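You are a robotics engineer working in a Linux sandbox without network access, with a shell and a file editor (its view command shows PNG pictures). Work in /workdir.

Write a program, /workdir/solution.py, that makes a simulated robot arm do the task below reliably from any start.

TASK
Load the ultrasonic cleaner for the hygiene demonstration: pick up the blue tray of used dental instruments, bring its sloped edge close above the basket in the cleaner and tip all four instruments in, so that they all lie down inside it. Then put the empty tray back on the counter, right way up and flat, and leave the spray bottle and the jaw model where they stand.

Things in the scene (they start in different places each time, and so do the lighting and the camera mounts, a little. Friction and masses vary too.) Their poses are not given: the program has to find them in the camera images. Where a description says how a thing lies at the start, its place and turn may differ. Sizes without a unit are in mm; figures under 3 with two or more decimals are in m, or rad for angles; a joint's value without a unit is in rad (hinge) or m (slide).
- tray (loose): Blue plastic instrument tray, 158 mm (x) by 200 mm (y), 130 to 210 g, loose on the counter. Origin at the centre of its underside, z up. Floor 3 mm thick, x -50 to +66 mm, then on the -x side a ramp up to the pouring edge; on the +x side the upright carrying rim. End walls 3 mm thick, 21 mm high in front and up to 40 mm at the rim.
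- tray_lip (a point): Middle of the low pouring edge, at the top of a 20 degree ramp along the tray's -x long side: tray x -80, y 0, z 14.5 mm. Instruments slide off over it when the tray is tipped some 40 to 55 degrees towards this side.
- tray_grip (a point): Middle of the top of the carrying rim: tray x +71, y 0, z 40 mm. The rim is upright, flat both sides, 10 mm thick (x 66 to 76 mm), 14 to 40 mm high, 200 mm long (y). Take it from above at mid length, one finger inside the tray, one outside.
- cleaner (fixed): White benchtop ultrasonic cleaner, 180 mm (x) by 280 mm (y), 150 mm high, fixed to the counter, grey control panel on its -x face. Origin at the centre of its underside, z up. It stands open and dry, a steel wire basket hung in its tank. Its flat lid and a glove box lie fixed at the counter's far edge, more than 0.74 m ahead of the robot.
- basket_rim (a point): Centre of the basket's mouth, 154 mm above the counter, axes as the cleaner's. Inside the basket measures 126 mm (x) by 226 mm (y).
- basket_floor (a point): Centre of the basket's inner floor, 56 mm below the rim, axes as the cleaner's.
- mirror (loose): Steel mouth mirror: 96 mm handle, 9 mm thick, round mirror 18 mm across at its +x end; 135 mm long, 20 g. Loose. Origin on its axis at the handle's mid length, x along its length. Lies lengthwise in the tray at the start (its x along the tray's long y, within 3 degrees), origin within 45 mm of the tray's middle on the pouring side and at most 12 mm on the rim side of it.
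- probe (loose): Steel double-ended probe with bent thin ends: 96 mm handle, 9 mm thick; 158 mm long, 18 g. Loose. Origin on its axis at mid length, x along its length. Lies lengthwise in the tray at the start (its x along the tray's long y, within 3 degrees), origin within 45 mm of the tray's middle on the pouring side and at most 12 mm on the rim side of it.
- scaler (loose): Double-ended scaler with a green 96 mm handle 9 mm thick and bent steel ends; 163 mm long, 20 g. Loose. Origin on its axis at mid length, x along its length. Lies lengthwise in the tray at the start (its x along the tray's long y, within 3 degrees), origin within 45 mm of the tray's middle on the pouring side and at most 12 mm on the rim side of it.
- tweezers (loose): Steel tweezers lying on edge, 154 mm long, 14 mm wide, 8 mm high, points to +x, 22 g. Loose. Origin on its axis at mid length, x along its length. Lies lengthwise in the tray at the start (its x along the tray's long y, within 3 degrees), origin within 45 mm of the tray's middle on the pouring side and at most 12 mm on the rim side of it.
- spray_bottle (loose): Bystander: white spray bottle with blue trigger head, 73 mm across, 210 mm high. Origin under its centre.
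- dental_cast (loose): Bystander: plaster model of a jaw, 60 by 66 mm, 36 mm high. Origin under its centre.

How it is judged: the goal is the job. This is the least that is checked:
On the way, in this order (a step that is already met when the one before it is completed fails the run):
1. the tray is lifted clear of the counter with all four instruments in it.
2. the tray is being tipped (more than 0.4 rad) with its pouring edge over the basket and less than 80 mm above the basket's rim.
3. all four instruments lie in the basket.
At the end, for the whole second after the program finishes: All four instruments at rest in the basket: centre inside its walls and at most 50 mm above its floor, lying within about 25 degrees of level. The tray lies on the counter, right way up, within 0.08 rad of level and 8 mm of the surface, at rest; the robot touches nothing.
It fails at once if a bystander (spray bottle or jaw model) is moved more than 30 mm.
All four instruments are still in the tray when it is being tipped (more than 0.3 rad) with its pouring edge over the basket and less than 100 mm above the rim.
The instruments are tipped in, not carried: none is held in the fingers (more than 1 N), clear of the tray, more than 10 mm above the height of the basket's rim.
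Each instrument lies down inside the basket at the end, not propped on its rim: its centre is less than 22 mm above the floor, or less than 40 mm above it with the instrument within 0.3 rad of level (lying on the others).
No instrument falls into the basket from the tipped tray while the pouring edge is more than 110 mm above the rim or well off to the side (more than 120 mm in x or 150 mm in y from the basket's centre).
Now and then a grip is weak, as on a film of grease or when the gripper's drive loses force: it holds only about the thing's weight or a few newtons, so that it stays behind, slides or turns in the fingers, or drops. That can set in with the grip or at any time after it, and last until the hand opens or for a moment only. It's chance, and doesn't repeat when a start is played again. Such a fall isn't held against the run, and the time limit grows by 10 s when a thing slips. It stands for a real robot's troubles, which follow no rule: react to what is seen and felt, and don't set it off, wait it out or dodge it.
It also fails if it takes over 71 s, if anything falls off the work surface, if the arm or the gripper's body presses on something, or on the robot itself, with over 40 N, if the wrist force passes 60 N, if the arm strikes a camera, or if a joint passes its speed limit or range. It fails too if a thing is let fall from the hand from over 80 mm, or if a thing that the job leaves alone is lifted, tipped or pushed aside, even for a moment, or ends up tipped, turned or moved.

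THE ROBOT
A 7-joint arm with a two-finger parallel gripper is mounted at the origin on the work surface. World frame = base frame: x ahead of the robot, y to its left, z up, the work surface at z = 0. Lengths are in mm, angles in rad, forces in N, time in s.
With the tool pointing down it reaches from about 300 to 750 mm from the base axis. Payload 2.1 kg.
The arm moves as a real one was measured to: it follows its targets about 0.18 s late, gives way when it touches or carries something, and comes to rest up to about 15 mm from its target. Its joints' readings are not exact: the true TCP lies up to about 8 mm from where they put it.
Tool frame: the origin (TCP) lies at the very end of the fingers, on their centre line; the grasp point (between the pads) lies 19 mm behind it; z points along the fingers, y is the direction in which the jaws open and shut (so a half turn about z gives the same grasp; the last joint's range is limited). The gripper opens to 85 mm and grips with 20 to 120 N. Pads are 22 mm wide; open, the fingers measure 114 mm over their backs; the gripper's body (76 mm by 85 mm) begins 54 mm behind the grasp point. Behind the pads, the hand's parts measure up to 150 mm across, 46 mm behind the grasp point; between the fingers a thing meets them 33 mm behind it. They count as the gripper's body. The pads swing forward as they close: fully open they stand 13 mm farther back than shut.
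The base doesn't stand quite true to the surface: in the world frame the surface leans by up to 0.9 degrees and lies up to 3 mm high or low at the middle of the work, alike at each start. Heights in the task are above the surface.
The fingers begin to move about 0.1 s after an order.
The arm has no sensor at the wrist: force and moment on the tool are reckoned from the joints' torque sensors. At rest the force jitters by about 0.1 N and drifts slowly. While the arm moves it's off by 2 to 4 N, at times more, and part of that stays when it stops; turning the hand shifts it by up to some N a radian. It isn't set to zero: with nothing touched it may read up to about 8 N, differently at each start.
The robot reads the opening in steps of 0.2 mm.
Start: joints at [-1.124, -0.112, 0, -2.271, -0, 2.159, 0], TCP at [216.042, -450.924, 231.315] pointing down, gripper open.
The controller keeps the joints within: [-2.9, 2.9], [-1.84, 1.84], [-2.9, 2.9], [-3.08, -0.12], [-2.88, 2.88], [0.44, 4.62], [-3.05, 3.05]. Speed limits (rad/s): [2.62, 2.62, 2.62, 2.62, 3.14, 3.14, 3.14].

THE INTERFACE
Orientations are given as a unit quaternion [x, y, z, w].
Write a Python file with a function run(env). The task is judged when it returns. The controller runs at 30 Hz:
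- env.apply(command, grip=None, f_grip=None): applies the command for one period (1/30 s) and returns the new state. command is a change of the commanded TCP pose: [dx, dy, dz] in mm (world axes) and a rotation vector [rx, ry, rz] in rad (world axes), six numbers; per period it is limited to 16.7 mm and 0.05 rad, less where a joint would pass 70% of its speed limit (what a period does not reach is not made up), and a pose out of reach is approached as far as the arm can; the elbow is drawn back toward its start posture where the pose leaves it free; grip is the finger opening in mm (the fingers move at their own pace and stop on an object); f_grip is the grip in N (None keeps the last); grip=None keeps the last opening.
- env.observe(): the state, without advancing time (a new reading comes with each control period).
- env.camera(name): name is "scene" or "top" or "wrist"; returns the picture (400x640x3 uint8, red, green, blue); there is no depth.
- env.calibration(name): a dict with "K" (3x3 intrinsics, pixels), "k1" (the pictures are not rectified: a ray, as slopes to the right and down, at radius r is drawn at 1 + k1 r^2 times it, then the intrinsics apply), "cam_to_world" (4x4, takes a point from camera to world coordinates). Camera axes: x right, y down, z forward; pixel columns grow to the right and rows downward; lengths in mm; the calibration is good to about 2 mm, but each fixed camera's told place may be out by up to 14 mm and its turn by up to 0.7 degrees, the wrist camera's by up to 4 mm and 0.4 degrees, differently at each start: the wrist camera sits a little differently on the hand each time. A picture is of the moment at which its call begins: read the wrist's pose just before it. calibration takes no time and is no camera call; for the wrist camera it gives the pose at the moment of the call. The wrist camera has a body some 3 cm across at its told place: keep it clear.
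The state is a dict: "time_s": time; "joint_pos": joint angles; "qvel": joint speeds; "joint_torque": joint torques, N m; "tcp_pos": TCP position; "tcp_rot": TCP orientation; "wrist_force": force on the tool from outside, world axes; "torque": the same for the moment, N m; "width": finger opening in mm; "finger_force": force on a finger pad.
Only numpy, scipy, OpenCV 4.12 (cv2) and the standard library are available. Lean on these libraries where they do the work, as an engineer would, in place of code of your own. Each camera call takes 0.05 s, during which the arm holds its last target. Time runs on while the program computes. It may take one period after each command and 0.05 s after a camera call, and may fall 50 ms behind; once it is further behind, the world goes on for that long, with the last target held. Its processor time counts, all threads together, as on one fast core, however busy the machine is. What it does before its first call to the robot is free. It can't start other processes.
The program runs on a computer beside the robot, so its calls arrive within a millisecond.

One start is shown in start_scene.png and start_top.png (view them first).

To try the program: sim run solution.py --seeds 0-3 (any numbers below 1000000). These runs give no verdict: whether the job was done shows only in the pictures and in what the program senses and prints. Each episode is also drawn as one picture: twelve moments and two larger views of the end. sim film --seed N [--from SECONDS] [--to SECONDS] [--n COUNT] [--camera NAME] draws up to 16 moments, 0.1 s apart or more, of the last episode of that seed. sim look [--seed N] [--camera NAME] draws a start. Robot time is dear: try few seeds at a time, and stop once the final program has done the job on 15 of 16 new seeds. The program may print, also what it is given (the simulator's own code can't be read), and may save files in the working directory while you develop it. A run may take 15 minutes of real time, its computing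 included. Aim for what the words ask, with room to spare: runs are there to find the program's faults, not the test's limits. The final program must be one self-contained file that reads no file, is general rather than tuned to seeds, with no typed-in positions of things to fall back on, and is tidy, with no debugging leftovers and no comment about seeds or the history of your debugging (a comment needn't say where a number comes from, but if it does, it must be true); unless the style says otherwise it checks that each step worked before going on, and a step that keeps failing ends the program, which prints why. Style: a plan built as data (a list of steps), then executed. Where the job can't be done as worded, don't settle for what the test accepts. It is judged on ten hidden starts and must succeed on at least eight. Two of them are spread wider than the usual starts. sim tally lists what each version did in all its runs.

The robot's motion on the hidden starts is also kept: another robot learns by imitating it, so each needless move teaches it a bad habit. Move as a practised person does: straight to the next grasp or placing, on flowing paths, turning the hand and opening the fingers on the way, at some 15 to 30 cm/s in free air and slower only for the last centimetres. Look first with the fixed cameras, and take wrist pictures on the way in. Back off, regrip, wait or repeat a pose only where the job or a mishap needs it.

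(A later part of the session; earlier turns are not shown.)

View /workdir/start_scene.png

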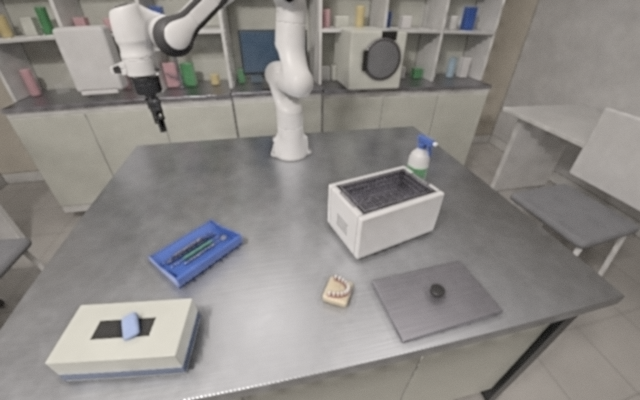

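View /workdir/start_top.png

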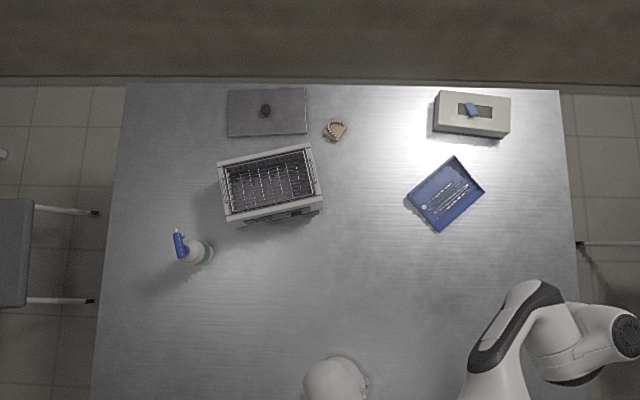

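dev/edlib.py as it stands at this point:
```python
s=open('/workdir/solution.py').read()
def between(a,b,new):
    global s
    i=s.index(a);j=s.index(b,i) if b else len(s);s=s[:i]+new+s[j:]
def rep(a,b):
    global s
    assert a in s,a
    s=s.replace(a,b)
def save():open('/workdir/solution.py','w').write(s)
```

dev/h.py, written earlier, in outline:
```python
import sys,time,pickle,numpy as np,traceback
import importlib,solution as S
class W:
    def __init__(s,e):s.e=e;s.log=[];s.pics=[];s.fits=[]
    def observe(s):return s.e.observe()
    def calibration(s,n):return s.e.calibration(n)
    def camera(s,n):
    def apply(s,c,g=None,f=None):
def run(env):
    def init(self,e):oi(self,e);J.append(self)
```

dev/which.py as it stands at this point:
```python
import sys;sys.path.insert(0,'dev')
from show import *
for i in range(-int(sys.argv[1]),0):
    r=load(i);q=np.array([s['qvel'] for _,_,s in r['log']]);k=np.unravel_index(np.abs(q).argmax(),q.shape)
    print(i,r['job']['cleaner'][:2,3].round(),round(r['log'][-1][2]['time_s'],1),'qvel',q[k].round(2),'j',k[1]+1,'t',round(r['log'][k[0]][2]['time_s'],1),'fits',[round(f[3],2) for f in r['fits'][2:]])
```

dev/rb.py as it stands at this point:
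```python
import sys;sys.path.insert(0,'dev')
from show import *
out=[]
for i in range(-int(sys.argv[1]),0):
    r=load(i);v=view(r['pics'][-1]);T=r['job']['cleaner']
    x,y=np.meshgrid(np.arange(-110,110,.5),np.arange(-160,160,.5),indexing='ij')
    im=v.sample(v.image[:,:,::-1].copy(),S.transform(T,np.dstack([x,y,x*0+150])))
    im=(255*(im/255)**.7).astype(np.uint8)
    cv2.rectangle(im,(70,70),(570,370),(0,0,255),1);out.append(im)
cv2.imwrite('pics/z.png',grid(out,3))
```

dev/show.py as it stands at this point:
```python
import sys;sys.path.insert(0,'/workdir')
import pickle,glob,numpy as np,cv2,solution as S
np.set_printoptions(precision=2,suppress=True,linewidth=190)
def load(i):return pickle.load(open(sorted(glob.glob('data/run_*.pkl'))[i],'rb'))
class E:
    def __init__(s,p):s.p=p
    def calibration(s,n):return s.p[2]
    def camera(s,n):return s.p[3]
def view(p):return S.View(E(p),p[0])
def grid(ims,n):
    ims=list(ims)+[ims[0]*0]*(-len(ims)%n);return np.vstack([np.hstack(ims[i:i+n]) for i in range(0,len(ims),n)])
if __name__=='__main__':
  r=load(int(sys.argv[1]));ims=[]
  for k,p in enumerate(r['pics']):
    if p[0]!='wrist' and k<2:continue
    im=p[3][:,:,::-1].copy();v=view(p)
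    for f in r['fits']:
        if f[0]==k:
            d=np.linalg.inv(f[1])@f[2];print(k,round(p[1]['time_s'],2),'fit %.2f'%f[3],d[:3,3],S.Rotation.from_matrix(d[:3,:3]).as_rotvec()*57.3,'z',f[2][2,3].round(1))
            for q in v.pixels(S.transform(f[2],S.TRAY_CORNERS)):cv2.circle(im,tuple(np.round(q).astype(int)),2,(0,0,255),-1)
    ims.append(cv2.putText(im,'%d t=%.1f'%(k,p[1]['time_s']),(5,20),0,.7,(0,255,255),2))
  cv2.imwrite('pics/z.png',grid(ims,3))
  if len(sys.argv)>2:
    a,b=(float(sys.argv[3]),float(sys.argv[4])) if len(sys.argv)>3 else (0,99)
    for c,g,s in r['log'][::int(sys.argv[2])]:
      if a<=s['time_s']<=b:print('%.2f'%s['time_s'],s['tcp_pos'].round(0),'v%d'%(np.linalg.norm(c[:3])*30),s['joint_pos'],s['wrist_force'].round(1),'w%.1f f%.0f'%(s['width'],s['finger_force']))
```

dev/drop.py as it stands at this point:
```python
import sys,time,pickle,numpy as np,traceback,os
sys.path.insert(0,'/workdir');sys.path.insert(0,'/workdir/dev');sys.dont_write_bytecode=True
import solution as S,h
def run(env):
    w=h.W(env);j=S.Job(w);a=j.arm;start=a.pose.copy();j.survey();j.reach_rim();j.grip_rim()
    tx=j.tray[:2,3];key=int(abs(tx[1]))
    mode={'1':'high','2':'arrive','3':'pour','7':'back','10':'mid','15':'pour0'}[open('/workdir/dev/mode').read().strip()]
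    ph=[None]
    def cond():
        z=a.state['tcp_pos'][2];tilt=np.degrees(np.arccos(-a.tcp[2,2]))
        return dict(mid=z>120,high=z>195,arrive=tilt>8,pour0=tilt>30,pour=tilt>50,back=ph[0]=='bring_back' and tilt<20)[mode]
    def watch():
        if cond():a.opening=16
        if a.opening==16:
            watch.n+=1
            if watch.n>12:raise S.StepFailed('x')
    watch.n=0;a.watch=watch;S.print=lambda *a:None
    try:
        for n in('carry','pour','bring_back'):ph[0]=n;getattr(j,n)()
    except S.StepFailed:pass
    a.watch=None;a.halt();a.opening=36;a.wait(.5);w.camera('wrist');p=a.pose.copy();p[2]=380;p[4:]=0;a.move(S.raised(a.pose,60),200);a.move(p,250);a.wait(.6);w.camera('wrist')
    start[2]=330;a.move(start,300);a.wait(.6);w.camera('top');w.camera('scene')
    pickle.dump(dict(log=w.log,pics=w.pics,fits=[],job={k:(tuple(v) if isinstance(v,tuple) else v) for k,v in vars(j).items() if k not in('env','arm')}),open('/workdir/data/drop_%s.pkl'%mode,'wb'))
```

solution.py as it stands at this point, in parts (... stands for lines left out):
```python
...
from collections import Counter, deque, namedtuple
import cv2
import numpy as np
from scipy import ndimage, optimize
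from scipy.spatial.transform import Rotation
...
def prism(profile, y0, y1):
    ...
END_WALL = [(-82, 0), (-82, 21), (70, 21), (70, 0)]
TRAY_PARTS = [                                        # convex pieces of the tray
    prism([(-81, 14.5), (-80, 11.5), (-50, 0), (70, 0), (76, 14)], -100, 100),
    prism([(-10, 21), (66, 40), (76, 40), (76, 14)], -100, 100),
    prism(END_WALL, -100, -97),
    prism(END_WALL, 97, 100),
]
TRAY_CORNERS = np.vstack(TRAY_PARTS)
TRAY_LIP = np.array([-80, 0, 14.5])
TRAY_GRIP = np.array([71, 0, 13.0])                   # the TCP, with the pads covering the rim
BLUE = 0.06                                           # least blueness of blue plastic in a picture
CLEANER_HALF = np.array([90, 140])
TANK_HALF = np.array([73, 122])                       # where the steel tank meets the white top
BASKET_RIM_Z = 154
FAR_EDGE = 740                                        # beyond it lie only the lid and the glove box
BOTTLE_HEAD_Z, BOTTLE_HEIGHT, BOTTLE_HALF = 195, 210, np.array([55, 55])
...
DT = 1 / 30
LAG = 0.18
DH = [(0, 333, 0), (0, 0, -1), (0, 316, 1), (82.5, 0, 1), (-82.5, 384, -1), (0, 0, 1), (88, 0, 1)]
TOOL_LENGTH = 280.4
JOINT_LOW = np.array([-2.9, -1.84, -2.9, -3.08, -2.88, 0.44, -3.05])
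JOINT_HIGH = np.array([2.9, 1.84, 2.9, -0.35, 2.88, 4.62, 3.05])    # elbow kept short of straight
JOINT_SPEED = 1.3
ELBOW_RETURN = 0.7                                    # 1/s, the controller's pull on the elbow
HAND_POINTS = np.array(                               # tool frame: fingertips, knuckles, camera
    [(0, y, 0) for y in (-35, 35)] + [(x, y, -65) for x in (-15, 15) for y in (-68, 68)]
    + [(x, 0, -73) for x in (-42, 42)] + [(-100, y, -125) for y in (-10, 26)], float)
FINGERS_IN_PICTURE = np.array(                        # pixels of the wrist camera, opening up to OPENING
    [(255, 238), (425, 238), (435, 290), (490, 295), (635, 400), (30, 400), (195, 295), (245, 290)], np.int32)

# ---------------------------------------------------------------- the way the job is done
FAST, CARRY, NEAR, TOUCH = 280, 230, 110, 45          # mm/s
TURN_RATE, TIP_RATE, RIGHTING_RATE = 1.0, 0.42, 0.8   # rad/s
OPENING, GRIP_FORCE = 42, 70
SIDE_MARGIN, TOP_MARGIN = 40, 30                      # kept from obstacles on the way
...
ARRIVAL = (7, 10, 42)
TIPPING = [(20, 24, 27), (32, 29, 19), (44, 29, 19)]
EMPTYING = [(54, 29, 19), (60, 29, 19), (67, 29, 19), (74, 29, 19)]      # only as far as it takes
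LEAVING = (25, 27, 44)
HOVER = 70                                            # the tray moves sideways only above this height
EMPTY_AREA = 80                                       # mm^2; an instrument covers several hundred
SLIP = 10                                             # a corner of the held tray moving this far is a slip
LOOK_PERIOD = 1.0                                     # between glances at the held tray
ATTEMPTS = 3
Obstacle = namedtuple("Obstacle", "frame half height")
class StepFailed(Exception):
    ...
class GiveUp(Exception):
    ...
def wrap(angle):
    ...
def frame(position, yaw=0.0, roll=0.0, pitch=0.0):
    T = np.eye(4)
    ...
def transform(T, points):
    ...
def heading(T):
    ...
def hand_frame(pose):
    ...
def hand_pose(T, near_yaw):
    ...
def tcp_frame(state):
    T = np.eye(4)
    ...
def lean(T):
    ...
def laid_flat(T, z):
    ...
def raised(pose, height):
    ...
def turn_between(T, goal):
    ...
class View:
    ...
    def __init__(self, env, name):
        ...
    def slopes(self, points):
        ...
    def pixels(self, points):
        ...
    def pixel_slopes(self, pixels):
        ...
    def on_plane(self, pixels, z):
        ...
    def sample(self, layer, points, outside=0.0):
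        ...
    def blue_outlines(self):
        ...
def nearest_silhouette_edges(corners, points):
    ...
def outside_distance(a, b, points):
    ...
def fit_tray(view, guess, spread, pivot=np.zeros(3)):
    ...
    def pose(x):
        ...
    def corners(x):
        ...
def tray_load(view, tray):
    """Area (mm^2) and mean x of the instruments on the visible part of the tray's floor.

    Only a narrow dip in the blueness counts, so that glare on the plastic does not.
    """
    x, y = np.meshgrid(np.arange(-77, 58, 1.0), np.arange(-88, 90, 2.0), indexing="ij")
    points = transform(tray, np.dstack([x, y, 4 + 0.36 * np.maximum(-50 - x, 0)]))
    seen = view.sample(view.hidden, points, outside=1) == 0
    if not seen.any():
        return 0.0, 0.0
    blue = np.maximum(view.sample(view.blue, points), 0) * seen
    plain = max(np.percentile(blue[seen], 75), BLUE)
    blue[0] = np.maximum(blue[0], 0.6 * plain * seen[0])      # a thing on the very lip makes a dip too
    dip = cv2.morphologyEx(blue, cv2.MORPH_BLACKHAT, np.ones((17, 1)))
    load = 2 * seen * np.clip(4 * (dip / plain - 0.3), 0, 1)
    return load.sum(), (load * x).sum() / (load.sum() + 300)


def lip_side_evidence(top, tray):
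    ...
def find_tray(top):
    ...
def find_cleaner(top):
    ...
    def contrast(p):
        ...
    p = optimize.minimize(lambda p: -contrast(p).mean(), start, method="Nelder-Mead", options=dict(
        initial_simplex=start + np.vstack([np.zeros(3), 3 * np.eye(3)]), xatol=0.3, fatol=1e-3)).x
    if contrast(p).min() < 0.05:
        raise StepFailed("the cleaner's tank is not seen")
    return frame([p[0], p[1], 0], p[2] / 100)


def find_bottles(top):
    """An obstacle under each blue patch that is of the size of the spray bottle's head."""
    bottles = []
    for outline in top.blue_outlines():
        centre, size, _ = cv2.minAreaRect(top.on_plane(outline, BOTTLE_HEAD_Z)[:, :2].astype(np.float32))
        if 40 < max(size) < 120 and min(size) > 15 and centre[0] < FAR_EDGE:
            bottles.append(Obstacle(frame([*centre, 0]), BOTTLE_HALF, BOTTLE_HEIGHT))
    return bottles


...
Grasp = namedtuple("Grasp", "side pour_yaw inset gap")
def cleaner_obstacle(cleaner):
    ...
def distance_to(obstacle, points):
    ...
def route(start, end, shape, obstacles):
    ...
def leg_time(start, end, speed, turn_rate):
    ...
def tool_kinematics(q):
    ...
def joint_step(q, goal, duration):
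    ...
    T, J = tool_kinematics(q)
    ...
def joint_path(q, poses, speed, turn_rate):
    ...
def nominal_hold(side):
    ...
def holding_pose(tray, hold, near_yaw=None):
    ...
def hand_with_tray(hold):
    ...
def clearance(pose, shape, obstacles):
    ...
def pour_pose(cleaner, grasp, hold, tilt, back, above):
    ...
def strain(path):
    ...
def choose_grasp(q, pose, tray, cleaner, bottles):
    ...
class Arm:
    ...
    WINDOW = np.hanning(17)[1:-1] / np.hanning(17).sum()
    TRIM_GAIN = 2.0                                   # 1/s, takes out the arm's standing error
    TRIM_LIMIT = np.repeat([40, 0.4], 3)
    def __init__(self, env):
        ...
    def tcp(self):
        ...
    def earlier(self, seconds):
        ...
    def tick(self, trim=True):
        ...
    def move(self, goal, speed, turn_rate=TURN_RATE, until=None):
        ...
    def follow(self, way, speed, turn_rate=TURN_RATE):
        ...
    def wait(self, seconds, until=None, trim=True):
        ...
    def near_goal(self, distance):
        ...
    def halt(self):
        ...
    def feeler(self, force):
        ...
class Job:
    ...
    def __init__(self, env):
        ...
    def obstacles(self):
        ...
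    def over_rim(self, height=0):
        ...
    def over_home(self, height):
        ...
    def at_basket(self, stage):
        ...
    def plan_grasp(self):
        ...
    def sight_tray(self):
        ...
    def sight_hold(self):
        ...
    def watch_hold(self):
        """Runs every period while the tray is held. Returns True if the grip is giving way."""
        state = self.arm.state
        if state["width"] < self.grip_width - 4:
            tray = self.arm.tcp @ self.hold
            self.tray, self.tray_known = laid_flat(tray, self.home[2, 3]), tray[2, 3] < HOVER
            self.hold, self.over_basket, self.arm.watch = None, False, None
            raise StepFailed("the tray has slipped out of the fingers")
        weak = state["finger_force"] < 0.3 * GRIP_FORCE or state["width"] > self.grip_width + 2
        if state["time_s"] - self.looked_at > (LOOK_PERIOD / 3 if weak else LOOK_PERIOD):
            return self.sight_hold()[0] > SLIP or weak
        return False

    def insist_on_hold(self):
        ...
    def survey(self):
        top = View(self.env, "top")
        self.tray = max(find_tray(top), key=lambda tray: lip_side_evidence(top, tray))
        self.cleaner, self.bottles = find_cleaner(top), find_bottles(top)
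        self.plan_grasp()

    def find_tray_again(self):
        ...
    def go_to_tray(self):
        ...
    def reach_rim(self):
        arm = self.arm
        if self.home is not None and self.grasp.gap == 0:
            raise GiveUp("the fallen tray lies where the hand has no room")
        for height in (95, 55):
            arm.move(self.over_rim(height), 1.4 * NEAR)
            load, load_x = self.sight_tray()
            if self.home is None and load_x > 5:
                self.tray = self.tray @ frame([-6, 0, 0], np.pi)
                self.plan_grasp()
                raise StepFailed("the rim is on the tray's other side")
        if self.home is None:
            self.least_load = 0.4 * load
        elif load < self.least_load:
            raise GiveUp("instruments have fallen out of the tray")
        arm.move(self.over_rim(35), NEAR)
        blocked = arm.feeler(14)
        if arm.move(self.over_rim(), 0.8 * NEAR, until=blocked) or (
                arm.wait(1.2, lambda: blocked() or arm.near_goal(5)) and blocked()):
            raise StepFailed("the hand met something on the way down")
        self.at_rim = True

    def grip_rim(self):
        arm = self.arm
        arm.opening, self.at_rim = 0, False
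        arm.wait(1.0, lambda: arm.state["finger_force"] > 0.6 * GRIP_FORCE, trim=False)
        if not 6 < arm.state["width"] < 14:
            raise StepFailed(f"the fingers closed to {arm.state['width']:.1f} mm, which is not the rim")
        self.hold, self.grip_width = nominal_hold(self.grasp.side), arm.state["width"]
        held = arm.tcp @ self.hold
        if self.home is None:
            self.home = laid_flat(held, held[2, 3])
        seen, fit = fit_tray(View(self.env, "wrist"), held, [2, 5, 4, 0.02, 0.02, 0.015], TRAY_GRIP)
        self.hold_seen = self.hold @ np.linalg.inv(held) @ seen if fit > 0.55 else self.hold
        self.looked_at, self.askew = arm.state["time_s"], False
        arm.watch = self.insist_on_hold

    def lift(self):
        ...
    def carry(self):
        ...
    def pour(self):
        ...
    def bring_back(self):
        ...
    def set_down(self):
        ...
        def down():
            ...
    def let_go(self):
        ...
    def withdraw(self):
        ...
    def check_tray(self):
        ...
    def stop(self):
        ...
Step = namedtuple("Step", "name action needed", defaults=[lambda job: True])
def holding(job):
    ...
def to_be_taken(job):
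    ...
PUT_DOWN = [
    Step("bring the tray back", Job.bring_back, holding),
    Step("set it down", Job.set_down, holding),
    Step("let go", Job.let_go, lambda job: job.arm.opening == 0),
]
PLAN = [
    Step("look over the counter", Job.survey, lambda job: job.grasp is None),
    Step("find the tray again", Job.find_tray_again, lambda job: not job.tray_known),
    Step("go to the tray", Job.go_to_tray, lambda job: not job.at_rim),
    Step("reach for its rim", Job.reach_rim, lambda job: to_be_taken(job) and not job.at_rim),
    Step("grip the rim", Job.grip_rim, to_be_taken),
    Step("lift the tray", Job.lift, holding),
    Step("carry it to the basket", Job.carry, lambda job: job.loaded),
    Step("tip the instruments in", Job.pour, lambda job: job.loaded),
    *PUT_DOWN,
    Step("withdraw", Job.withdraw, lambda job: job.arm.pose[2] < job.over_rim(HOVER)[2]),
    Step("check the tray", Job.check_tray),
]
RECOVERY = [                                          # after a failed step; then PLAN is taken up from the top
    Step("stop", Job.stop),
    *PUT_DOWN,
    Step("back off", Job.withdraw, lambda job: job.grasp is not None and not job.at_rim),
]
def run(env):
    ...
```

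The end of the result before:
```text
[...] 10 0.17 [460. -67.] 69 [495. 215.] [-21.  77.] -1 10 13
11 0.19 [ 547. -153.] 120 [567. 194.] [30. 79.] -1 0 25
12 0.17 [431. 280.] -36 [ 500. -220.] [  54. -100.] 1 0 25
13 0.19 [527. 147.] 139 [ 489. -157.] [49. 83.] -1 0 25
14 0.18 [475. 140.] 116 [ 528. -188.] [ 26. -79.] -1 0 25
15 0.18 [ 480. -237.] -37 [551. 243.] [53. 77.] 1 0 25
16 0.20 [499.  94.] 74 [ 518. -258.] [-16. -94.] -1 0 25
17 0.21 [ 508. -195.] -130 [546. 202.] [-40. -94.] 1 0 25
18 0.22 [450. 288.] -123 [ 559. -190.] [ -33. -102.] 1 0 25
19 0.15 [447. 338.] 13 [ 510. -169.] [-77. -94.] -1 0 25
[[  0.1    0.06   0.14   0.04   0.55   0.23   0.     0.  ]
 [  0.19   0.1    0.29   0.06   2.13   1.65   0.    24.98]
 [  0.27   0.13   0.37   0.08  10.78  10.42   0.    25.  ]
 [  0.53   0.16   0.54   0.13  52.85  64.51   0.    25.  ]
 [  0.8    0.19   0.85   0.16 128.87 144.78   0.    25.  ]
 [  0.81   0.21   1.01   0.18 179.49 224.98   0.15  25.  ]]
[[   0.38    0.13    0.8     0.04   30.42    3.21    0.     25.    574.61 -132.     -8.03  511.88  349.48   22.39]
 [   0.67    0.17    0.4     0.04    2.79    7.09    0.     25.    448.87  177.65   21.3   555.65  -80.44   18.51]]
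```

```bash
cd /workdir/dev; cat > ed8.py <<'E'
from edlib import *
rep('''        if state["time_s"] - self.looked_at > (LOOK_PERIOD / 3 if weak else LOOK_PERIOD):
            return self.sight_hold()[0] > SLIP or weak
        return False
''','''        due = state["time_s"] - self.looked_at > (LOOK_PERIOD / 3 if weak else LOOK_PERIOD)
        return (due and self.sight_hold()[0] > SLIP) or weak
''')
rep('''        arm.opening, self.at_rim = 0, False
''','''        arm.move(self.over_rim(), NEAR)               # a few mm at most, after setting down to grip afresh
        arm.opening, self.at_rim = 0, False
''')
rep('''find_bottles(top)
        self.plan''','''find_bottles(top)
        self.cleaner[1, 3] += SIDEWAYS_EXCESS * (self.cleaner[1, 3] - self.tray[1, 3])
        self.plan''')
rep('''HAND_POINTS = np''','''SIDEWAYS_EXCESS = 0.014                               # the arm reads spans in y longer than the top camera does
HAND_POINTS = np''')
save()
E
python3 ed8.py; cd ..; cat > dev/inj.py <<'E'
import sys,numpy as np
sys.path.insert(0,'/workdir');sys.path.insert(0,'/workdir/dev');sys.dont_write_bytecode=True
import h,solution as S
mode=open('/workdir/dev/mode').read().strip()
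class W(h.W):
    ph=0;maxtilt=0;n=0
    def apply(s,c,g=None,f=None):
        st=s.e.observe();z=st['tcp_pos'][2];tilt=np.degrees(np.arccos(min(1,-S.tcp_frame(st)[2,2])));s.maxtilt=max(s.maxtilt,tilt)
        if s.ph==0 and g==0 and st['finger_force']>30 and dict(low=z>25,mid=z>130,back=s.maxtilt>40 and z<190,sag=z>150)[mode]:s.ph=1;print('inject',round(st['time_s'],1))
        if s.ph==1:
            if g!=0:s.ph=2
            else:
                s.n+=1
                if mode=='sag':
                    g=13 if s.n<4 else 0
                else:g=16 if s.n<10 else 0
        return super().apply(c,g,f)
h.W=W
run=h.run
E
sim run dev/h.py --seeds 19; for p in "low 4" "mid 5" "back 8" "sag 13"; do set -- $p; echo $1 > dev/mode; sim run dev/inj.py --seeds $2; done; python3 dev/which.py 5; python3 dev/rb.py 5
```

View /workdir/pics/z.png

```text
seed 19: ran (23.46 s, 0.06 s of it while the program computed)
  peaks (forces smoothed over 0.04 s; joint_speed as a share of its limit): {'wrist_N': 5.85, 'joint_speed': 0.47}
  printed:
    Done: the tray is empty and back on the counter.
    t_end 18.6917 tray [450.82 320.29   0.44] 14.0 cleaner [ 511.46 -194.59   -0.19] Grasp(side=-1, pour_yaw=np.float64(-1.6346777398656758), inset=0, gap=25)
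seed 19 drawn, picture: /workdir/pics/film_41_19.png
1 run
seed 4: ran (22.62 s, 0.05 s of it while the program computed)
  peaks (forces smoothed over 0.04 s; joint_speed as a share of its limit): {'wrist_N': 9.64, 'joint_speed': 0.48}
  printed:
    inject 4.3
    4.5 s, 'carry it to the basket' failed: the tray is slipping in the fingers.
    4.9 s, 'set it down' failed: the tray has slipped out of the fingers.
    Done: the tray is empty and back on the counter.
    t_end 18.25 tray [ 526.92 -291.83   -0.72] 53.0 cleaner [576.53 210.78   1.65] Grasp(side=-1, pour_yaw=np.float64(1.3512723748905888), inset=0, gap=25)
seed 4 drawn, picture: /workdir/pics/film_42_4.png
1 run
seed 5: ran (30.12 s, 0.07 s of it while the program computed)
  peaks (forces smoothed over 0.04 s; joint_speed as a share of its limit): {'wrist_N': 6.38, 'joint_speed': 0.46}
  printed:
    inject 6.1
    6.2 s, 'carry it to the basket' failed: the tray is slipping in the fingers.
    6.6 s, 'bring the tray back' failed: the tray has slipped out of the fingers.
    Done: the tray is empty and back on the counter.
    t_end 25.725 tray [525.62 153.71  -0.86] 51.0 cleaner [ 480.09 -216.41   -0.27] Grasp(side=-1, pour_yaw=np.float64(-1.6898541631092372), inset=0, gap=25)
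seed 5 drawn, picture: /workdir/pics/film_43_5.png
1 run
seed 8: ran (17.88 s, 0.07 s of it while the program computed)
  peaks (forces smoothed over 0.04 s; joint_speed as a share of its limit): {'wrist_N': 5.01, 'joint_speed': 0.46}
  printed:
    inject 11.6
    12.1 s, 'set it down' failed: the tray has slipped out of the fingers.
    Done: the tray is empty and back on the counter.
    t_end 13.5833 tray [ 577.71 -115.11    3.18] -144.0 cleaner [528.55 250.5    1.51] Grasp(side=1, pour_yaw=np.float64(-1.431395196278849), inset=0, gap=25)
seed 8 drawn, picture: /workdir/pics/film_44_8.png
1 run
seed 13: ran (16.72 s, 0.08 s of it while the program computed)
  peaks (forces smoothed over 0.04 s; joint_speed as a share of its limit): {'wrist_N': 5.46, 'joint_speed': 0.34}
  printed:
    inject 5.9
    6.0 s, 'carry it to the basket' failed: the tray is slipping in the fingers.
    6.2 s, 'bring the tray back' failed: the tray has slipped out of the fingers.
    12.6 s, 'reach for its rim' failed: instruments have fallen out of the tray.
    Stopping with the job unfinished.
    t_end 12.5833 tray [512.21 118.02   4.93] 140.0 cleaner [ 480.51 -168.42    4.51] Grasp(side=-1, pour_yaw=np.float64(1.4476968593692687), inset=0, gap=25)
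seed 13 drawn, picture: /workdir/pics/film_45_13.png
1 run
-5 [ 511. -195.] 22.1 qvel -1.46 j 5 t 12.5 fits [0.85, 0.95, 0.77, 0.78, 0.81, 0.87, 0.82, 0.32, 0.31, 0.83, 0.84, 0.86, 0.82, 0.84, 0.8, 0.83, 0.91]
-4 [577. 211.] 21.3 qvel 1.25 j 7 t 19.7 fits [0.96, 0.95, 0.87, 0.88, 0.88, 0.95, 0.93, 0.88, 0.88, 0.87, 0.88, 0.83, 0.81, 0.87, 0.88, 0.89, 0.88, 0.92]
-3 [ 480. -216.] 28.8 qvel -1.46 j 5 t 20.6 fits [0.95, 0.94, 0.91, 0.89, 0.9, 0.86, 0.65, 0.95, 0.94, 0.87, 0.89, 0.87, 0.89, 0.41, 0.4, 0.9, 0.9, 0.88, 0.87, 0.89, 0.93]
-2 [529. 250.] 16.5 qvel -1.21 j 4 t 9.7 fits [0.92, 0.94, 0.88, 0.89, 0.86, 0.84, 0.68, 0.8, 0.83, 0.79, 0.65, 0.08, 0.85, 0.94]
-1 [ 481. -168.] 15.4 qvel -1.06 j 7 t 14.2 fits [0.93, 0.92, 0.81, 0.8, 0.8, 0.74, 0.82, 0.91, 0.9]
```

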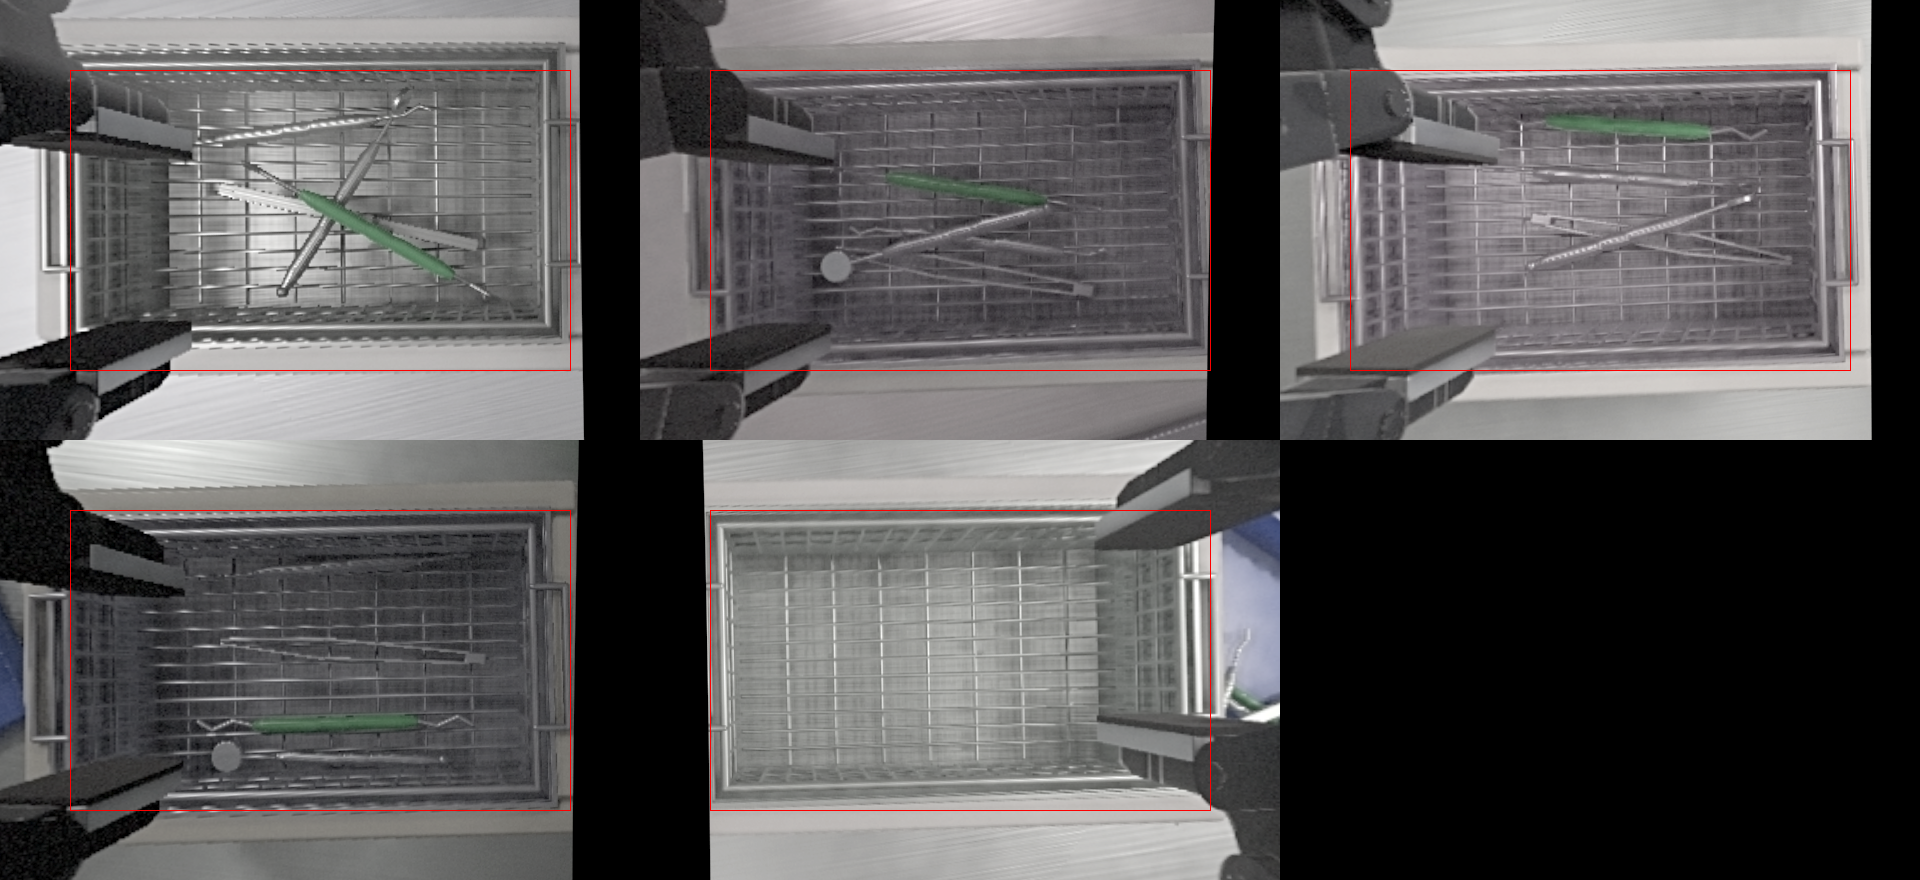

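```bash
cd /workdir; python3 dev/show.py -1; python3 - <<'E'
import sys;sys.path.insert(0,'dev')
from show import *
r=load(-1)
for f in r['fits']:
    if r['pics'][f[0]][0]=='wrist':print(f[0],np.round(S.tray_load(view(r['pics'][f[0]]),f[2])))
E
```

View /workdir/pics/z.png

```text
1 3.0 fit 0.93 [ 2.22 11.95  5.17] [0.06 0.04 1.75] z 5.5
2 3.32 fit 0.92 [-0.09 -0.85 -0.66] [ 0.01 -0.11  0.13] z 4.8
3 4.7 fit 0.81 [ 3.12 -1.21  0.68] [-0.01 -0.41 -0.08] z 4.2
4 5.72 fit 0.80 [-0.09 -0.17 -0.75] [ 0.14 -0.49 -0.03] z 98.3
5 6.07 fit 0.80 [  1.44  -0.85 -10.53] [-0.08 -2.08 -0.27] z 161.4
6 9.45 fit 0.74 [ 3.71 -0.02  0.25] [-0.    0.    0.39] z 0.3
6 9.45 fit 0.82 [ 0.17 -0.86  0.14] [-0.   0.   0.3] z 0.1
7 12.27 fit 0.91 [-0.53  1.24  0.52] [0.27 0.02 1.49] z 5.3
8 12.58 fit 0.90 [ 0.13 -1.12 -0.36] [ 0.03 -0.13  0.13] z 4.9
1 [3389.  -15.]
2 [3561.  -16.]
3 [3202.  -19.]
4 [3263.  -19.]
5 [3271.  -19.]
7 [320. -24.]
8 [406. -27.]
```

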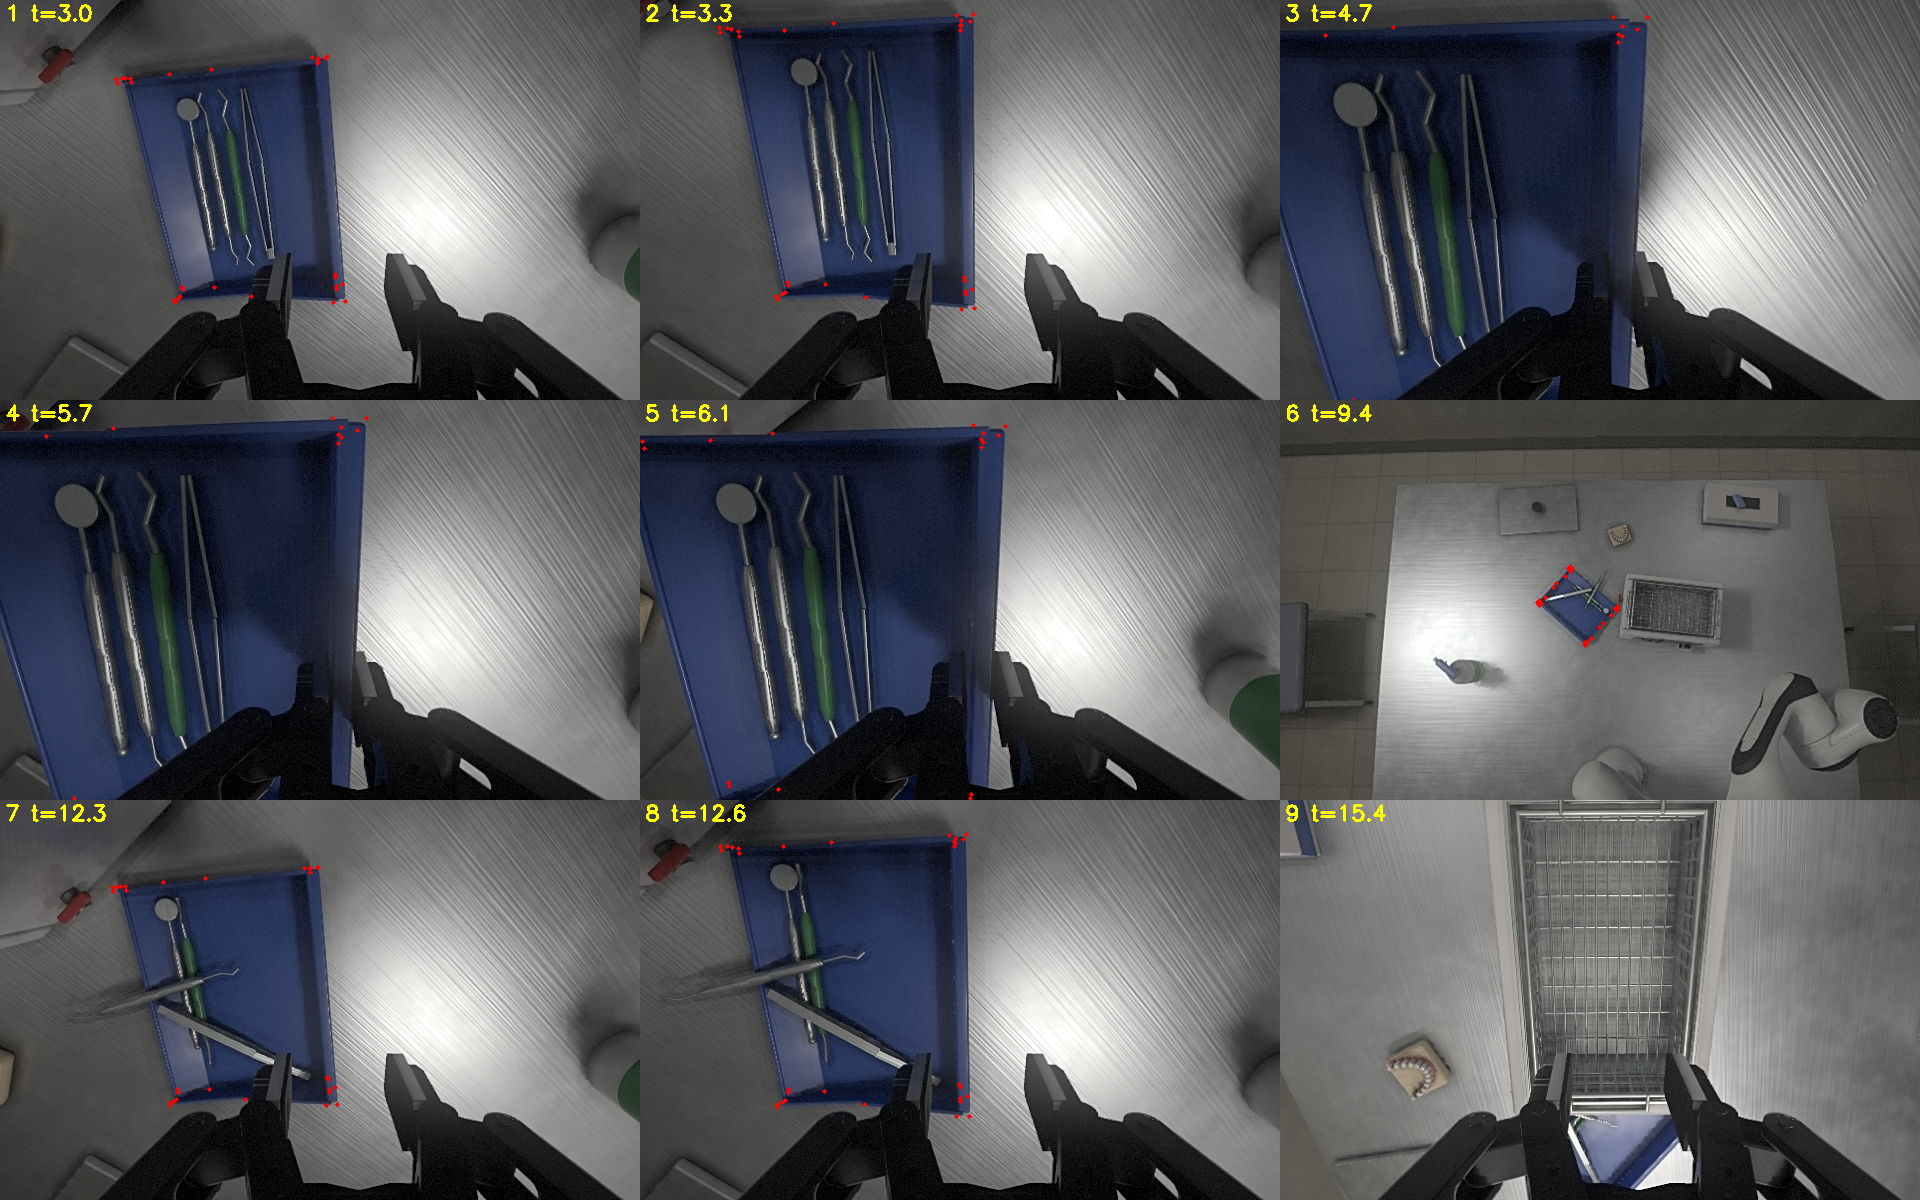

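```bash
cd /workdir/dev; cat > ed9.py <<'E'
from edlib import *
rep('np.ones((17, 1))','np.ones((29, 15))')
rep('SIDEWAYS_EXCESS = 0.014 ','SIDEWAYS_EXCESS = 0.01  ')
rep('0.4 * load','0.3 * load')
save()
E
python3 ed9.py; cd ..; cat > dev/p14.py <<'E'
import sys;sys.path.insert(0,'dev')
from show import *
for i in range(-int(sys.argv[1]),0):
    r=load(i);print(i,[int(S.tray_load(view(r['pics'][f[0]]),f[2])[0]) for f in r['fits'] if r['pics'][f[0]][0]=='wrist' and f[3]>.5])
E
python3 dev/p14.py 17
```

```text
-17 [2635, 3097, 0, 0, 0]
-16 [3770, 3305, 0, 0, 0]
-15 [5253, 4775, 0, 0, 0]
-14 [3233, 3688, 2853, 2955, 2881, 0, 0, 0]
-13 [3709, 3994, 3248, 3389, 0, 0, 0]
-12 [2626, 2339, 0, 0, 0]
-11 [3456, 3541, 0, 0, 1]
-10 [3708, 3720, 0, 0, 0]
-9 [4129, 3852, 3036, 3070, 3141, 3180, 1697, 0, 4, 4, 1, 2, 0]
-8 [2920, 3344, 3334, 3191, 3354, 3067, 2096, 0, 0, 0, 0, 0, 0, 0]
-7 [3935, 3959, 2971, 2940, 3478, 3813, 2940, 3066, 3145, 3295, 3037, 3236, 1533, 0, 0, 0, 0, 0, 0, 0]
-6 [3716, 3743, 3329, 3224, 3282, 3443, 3426, 3887, 0, 0, 0, 0, 1, 0, 0, 0]
-5 [3709, 3711, 3312, 3271, 3262, 3466, 3701, 0, 0, 0, 0, 26, 0, 0, 0]
-4 [3004, 3477, 3344, 3396, 4206, 4329, 4482, 4164, 4191, 4183, 4146, 4467, 2, 0, 0, 0, 0, 0]
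-3 [3122, 3255, 3293, 3309, 3499, 2833, 3064, 2897, 2946, 2986, 2952, 0, 0, 0, 0, 0, 0]
-2 [4452, 4054, 3335, 3417, 3325, 3293, 671, 1, 0, 0, 1, 0, 0]
-1 [3945, 4064, 3555, 3591, 3575, 3034, 3465]
```

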